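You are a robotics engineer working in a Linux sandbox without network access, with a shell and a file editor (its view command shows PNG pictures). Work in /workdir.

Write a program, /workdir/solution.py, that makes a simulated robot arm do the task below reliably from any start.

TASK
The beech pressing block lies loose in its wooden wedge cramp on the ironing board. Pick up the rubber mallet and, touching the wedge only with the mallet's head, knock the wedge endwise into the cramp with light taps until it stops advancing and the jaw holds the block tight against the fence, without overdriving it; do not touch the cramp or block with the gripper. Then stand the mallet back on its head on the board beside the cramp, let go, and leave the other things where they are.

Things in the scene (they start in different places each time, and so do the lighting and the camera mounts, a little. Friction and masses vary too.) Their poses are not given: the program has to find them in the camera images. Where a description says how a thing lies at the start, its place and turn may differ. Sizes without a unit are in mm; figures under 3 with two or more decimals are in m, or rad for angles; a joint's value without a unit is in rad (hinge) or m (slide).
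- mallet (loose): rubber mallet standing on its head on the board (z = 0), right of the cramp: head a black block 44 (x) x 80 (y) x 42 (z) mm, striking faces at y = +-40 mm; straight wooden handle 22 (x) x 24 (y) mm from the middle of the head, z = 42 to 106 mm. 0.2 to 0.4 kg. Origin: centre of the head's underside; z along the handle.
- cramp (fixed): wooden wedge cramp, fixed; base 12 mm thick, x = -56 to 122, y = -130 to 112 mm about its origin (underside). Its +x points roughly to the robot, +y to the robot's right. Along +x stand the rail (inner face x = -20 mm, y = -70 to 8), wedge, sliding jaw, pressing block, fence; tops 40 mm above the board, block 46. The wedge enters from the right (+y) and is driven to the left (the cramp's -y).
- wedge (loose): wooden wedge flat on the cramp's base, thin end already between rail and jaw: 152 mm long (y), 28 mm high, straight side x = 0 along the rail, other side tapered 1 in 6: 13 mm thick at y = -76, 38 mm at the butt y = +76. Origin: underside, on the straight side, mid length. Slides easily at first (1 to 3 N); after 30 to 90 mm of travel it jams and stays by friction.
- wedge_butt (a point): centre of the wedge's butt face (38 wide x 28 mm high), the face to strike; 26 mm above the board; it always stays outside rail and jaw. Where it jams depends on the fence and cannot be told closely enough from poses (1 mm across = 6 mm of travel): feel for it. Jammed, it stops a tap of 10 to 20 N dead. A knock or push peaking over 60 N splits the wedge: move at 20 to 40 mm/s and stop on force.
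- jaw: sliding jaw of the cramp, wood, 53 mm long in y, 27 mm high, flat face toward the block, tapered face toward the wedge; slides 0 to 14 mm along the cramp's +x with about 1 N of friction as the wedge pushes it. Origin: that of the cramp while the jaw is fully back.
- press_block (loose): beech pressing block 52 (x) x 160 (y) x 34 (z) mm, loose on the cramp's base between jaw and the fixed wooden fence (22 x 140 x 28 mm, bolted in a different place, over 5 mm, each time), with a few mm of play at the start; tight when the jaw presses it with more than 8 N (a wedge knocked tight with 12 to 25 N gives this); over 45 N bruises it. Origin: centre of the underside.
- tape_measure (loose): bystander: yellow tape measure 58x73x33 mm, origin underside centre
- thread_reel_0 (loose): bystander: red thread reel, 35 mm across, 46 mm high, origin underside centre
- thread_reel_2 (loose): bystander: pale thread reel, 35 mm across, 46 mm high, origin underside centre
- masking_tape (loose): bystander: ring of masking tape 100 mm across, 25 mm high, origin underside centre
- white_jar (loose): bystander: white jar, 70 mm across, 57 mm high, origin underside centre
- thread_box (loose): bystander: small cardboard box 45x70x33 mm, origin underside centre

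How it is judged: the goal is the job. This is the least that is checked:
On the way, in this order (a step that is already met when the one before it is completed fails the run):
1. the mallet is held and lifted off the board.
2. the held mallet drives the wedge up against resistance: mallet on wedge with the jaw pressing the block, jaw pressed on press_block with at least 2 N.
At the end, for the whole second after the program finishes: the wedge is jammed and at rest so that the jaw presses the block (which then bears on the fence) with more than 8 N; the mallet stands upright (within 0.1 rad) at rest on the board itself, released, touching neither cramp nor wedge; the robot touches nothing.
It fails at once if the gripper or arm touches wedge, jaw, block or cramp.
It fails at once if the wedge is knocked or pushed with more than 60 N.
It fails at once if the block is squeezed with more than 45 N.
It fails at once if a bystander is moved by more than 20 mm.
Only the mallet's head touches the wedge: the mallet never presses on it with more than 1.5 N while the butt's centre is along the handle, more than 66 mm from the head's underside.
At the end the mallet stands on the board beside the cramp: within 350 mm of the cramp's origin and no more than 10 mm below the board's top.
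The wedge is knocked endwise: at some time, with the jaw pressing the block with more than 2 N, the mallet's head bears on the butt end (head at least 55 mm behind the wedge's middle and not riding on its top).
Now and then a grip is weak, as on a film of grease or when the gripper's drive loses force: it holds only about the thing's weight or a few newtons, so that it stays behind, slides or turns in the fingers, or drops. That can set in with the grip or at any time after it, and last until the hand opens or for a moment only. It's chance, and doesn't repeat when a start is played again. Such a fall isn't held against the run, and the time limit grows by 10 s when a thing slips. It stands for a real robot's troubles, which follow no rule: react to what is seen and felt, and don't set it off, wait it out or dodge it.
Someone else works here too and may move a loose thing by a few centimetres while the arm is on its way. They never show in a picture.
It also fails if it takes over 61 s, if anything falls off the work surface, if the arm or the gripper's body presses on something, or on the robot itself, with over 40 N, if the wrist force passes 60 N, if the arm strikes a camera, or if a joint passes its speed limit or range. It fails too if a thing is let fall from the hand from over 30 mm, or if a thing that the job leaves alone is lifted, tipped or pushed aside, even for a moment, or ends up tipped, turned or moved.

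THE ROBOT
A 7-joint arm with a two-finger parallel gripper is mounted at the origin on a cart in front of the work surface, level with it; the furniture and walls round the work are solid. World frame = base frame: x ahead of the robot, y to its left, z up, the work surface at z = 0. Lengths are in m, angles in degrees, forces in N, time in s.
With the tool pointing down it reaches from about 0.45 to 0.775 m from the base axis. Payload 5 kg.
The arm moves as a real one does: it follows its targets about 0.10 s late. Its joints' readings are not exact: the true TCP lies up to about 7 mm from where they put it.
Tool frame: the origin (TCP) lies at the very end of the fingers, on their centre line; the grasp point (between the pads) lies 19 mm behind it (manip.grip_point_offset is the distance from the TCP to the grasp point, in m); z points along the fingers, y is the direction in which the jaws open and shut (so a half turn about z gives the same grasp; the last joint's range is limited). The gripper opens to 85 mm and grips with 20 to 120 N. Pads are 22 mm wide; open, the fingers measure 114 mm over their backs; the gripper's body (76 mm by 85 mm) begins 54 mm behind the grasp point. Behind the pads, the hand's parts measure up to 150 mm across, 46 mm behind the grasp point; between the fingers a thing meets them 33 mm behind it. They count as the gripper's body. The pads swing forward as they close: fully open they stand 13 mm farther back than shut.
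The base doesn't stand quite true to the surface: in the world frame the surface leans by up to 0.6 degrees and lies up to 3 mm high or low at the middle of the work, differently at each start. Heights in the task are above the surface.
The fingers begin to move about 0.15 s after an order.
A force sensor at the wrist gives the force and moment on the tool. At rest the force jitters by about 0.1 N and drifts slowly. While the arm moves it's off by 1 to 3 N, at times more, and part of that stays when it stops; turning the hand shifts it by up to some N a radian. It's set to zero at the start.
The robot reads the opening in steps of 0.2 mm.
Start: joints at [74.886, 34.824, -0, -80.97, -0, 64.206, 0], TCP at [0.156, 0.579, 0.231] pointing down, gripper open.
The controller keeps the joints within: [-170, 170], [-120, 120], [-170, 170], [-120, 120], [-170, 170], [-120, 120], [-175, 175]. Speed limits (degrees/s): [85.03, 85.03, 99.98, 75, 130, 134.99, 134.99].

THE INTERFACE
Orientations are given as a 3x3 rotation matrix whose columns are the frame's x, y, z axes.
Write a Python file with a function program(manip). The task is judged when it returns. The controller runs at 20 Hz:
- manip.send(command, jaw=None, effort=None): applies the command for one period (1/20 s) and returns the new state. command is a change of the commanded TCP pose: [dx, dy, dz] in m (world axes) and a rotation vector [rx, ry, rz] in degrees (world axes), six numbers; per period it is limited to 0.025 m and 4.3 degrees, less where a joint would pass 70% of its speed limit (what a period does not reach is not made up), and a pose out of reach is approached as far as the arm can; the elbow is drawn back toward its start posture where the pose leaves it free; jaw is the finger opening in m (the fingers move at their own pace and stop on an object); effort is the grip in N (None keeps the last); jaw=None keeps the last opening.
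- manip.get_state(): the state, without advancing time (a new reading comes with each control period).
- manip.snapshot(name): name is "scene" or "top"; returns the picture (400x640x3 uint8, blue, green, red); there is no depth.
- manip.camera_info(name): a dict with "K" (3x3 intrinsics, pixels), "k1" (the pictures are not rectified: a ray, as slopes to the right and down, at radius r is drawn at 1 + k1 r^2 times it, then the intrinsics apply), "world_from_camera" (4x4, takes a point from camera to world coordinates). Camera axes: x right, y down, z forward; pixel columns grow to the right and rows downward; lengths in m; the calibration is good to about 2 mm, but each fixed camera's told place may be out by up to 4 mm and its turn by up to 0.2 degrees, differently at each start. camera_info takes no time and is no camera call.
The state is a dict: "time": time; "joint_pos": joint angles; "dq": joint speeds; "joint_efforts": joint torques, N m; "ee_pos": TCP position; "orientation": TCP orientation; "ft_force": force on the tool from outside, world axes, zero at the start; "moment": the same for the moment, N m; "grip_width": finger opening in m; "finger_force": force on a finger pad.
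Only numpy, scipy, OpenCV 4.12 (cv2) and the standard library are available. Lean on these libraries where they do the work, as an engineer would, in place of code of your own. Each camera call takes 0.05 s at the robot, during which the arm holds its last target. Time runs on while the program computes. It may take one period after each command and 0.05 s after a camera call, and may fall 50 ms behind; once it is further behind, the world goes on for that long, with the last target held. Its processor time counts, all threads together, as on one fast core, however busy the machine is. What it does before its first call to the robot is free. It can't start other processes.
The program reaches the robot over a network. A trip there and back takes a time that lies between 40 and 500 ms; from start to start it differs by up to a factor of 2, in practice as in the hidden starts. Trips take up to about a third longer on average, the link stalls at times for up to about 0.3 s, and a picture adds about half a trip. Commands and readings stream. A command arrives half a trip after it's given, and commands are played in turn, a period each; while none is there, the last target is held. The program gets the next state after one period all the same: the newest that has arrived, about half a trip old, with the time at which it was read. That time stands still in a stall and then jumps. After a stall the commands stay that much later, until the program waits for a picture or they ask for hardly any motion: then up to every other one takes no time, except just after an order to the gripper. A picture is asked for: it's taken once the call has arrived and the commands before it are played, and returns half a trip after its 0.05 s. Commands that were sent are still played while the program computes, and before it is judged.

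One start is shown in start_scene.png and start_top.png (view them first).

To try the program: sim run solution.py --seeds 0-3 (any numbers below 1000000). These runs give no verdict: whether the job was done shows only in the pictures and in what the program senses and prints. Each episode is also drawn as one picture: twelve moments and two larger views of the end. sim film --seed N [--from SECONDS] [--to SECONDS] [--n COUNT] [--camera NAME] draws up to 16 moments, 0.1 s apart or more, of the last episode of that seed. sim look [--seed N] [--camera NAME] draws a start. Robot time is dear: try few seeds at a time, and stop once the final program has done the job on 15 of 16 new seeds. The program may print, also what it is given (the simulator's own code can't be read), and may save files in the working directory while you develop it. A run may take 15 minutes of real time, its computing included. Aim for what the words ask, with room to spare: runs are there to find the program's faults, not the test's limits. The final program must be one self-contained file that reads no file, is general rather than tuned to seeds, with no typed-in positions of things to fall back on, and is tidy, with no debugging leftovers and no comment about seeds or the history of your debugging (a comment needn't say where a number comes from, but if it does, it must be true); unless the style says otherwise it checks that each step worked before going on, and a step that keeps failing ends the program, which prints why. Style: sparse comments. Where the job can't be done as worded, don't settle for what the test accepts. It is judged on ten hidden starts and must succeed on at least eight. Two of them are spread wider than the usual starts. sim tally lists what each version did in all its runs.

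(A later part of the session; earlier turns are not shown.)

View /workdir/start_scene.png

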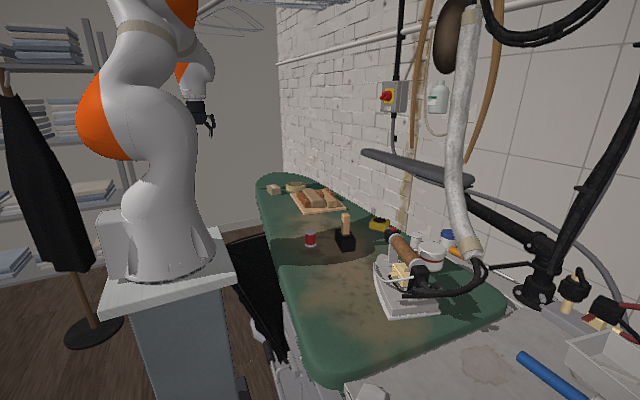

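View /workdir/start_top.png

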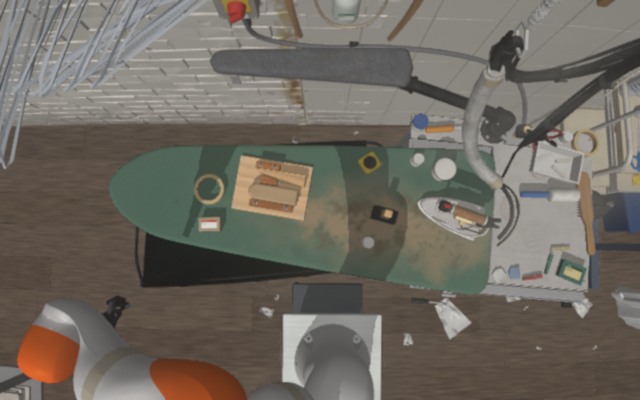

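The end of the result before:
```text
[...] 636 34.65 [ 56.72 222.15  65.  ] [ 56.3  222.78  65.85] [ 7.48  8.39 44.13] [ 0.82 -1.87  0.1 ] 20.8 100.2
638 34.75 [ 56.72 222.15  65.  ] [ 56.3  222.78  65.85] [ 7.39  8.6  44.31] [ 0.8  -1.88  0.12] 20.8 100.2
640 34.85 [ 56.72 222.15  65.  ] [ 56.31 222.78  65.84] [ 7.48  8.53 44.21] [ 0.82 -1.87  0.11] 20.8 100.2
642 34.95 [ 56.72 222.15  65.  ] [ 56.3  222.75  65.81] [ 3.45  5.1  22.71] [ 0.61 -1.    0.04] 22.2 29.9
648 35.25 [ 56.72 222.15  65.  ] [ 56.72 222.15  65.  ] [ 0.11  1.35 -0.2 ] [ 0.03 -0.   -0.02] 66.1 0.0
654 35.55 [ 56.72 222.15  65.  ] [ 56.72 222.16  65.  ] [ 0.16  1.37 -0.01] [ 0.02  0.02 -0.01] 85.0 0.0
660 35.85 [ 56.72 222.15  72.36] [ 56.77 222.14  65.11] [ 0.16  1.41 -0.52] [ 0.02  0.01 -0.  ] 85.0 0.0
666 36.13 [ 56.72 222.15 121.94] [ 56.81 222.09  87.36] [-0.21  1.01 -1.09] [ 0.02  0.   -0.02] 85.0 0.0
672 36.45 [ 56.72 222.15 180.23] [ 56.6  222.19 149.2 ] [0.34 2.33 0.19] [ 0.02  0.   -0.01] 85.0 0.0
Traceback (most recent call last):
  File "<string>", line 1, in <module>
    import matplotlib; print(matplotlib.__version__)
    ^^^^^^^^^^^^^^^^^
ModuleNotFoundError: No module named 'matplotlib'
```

```bash
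cd /workdir; cat > t3.py <<'E'
import pickle,cv2,numpy as np
d=pickle.load(open('logs/e000.pkl','rb'))
t=[cv2.resize(p[3][150:260,270:380],None,fx=4.3,fy=4.3,interpolation=cv2.INTER_CUBIC) for p in d['P'][1:9]]
u=[cv2.resize(p[2][130:290,260:420],t[0].shape[:2],interpolation=cv2.INTER_CUBIC) for p in [d['P'][i] for i in (1,4,6,9)]]
cv2.imwrite('z.png',np.vstack([np.hstack(t[:4]),np.hstack(t[4:]),np.hstack(u)]))
E
python3 t3.py; mkdir -p looks_s; for s in 203 204 205 226 234 242 211 207 243 215; do f=$(sim look --seed $s --camera scene | sed 's/picture: //'); mv $f looks_s/$s.png; done; python3 -c "
import cv2,numpy as np
t=[cv2.resize(cv2.imread('looks_s/%d.png'%s)[150:270,270:410],None,fx=3,fy=3,interpolation=cv2.INTER_CUBIC) for s in (203,204,205,226,234,242,211,207)]
u=[cv2.resize(cv2.imread('looks/%d.png'%s)[130:286,240:422],(420,360),interpolation=cv2.INTER_CUBIC) for s in (203,204,205,226,234,242,211,207)]
cv2.imwrite('z2.png',np.vstack([np.hstack(t[:4]),np.hstack(u[:4]),np.hstack(t[4:]),np.hstack(u[4:])]))"
```

View /workdir/z.png

View /workdir/z2.png

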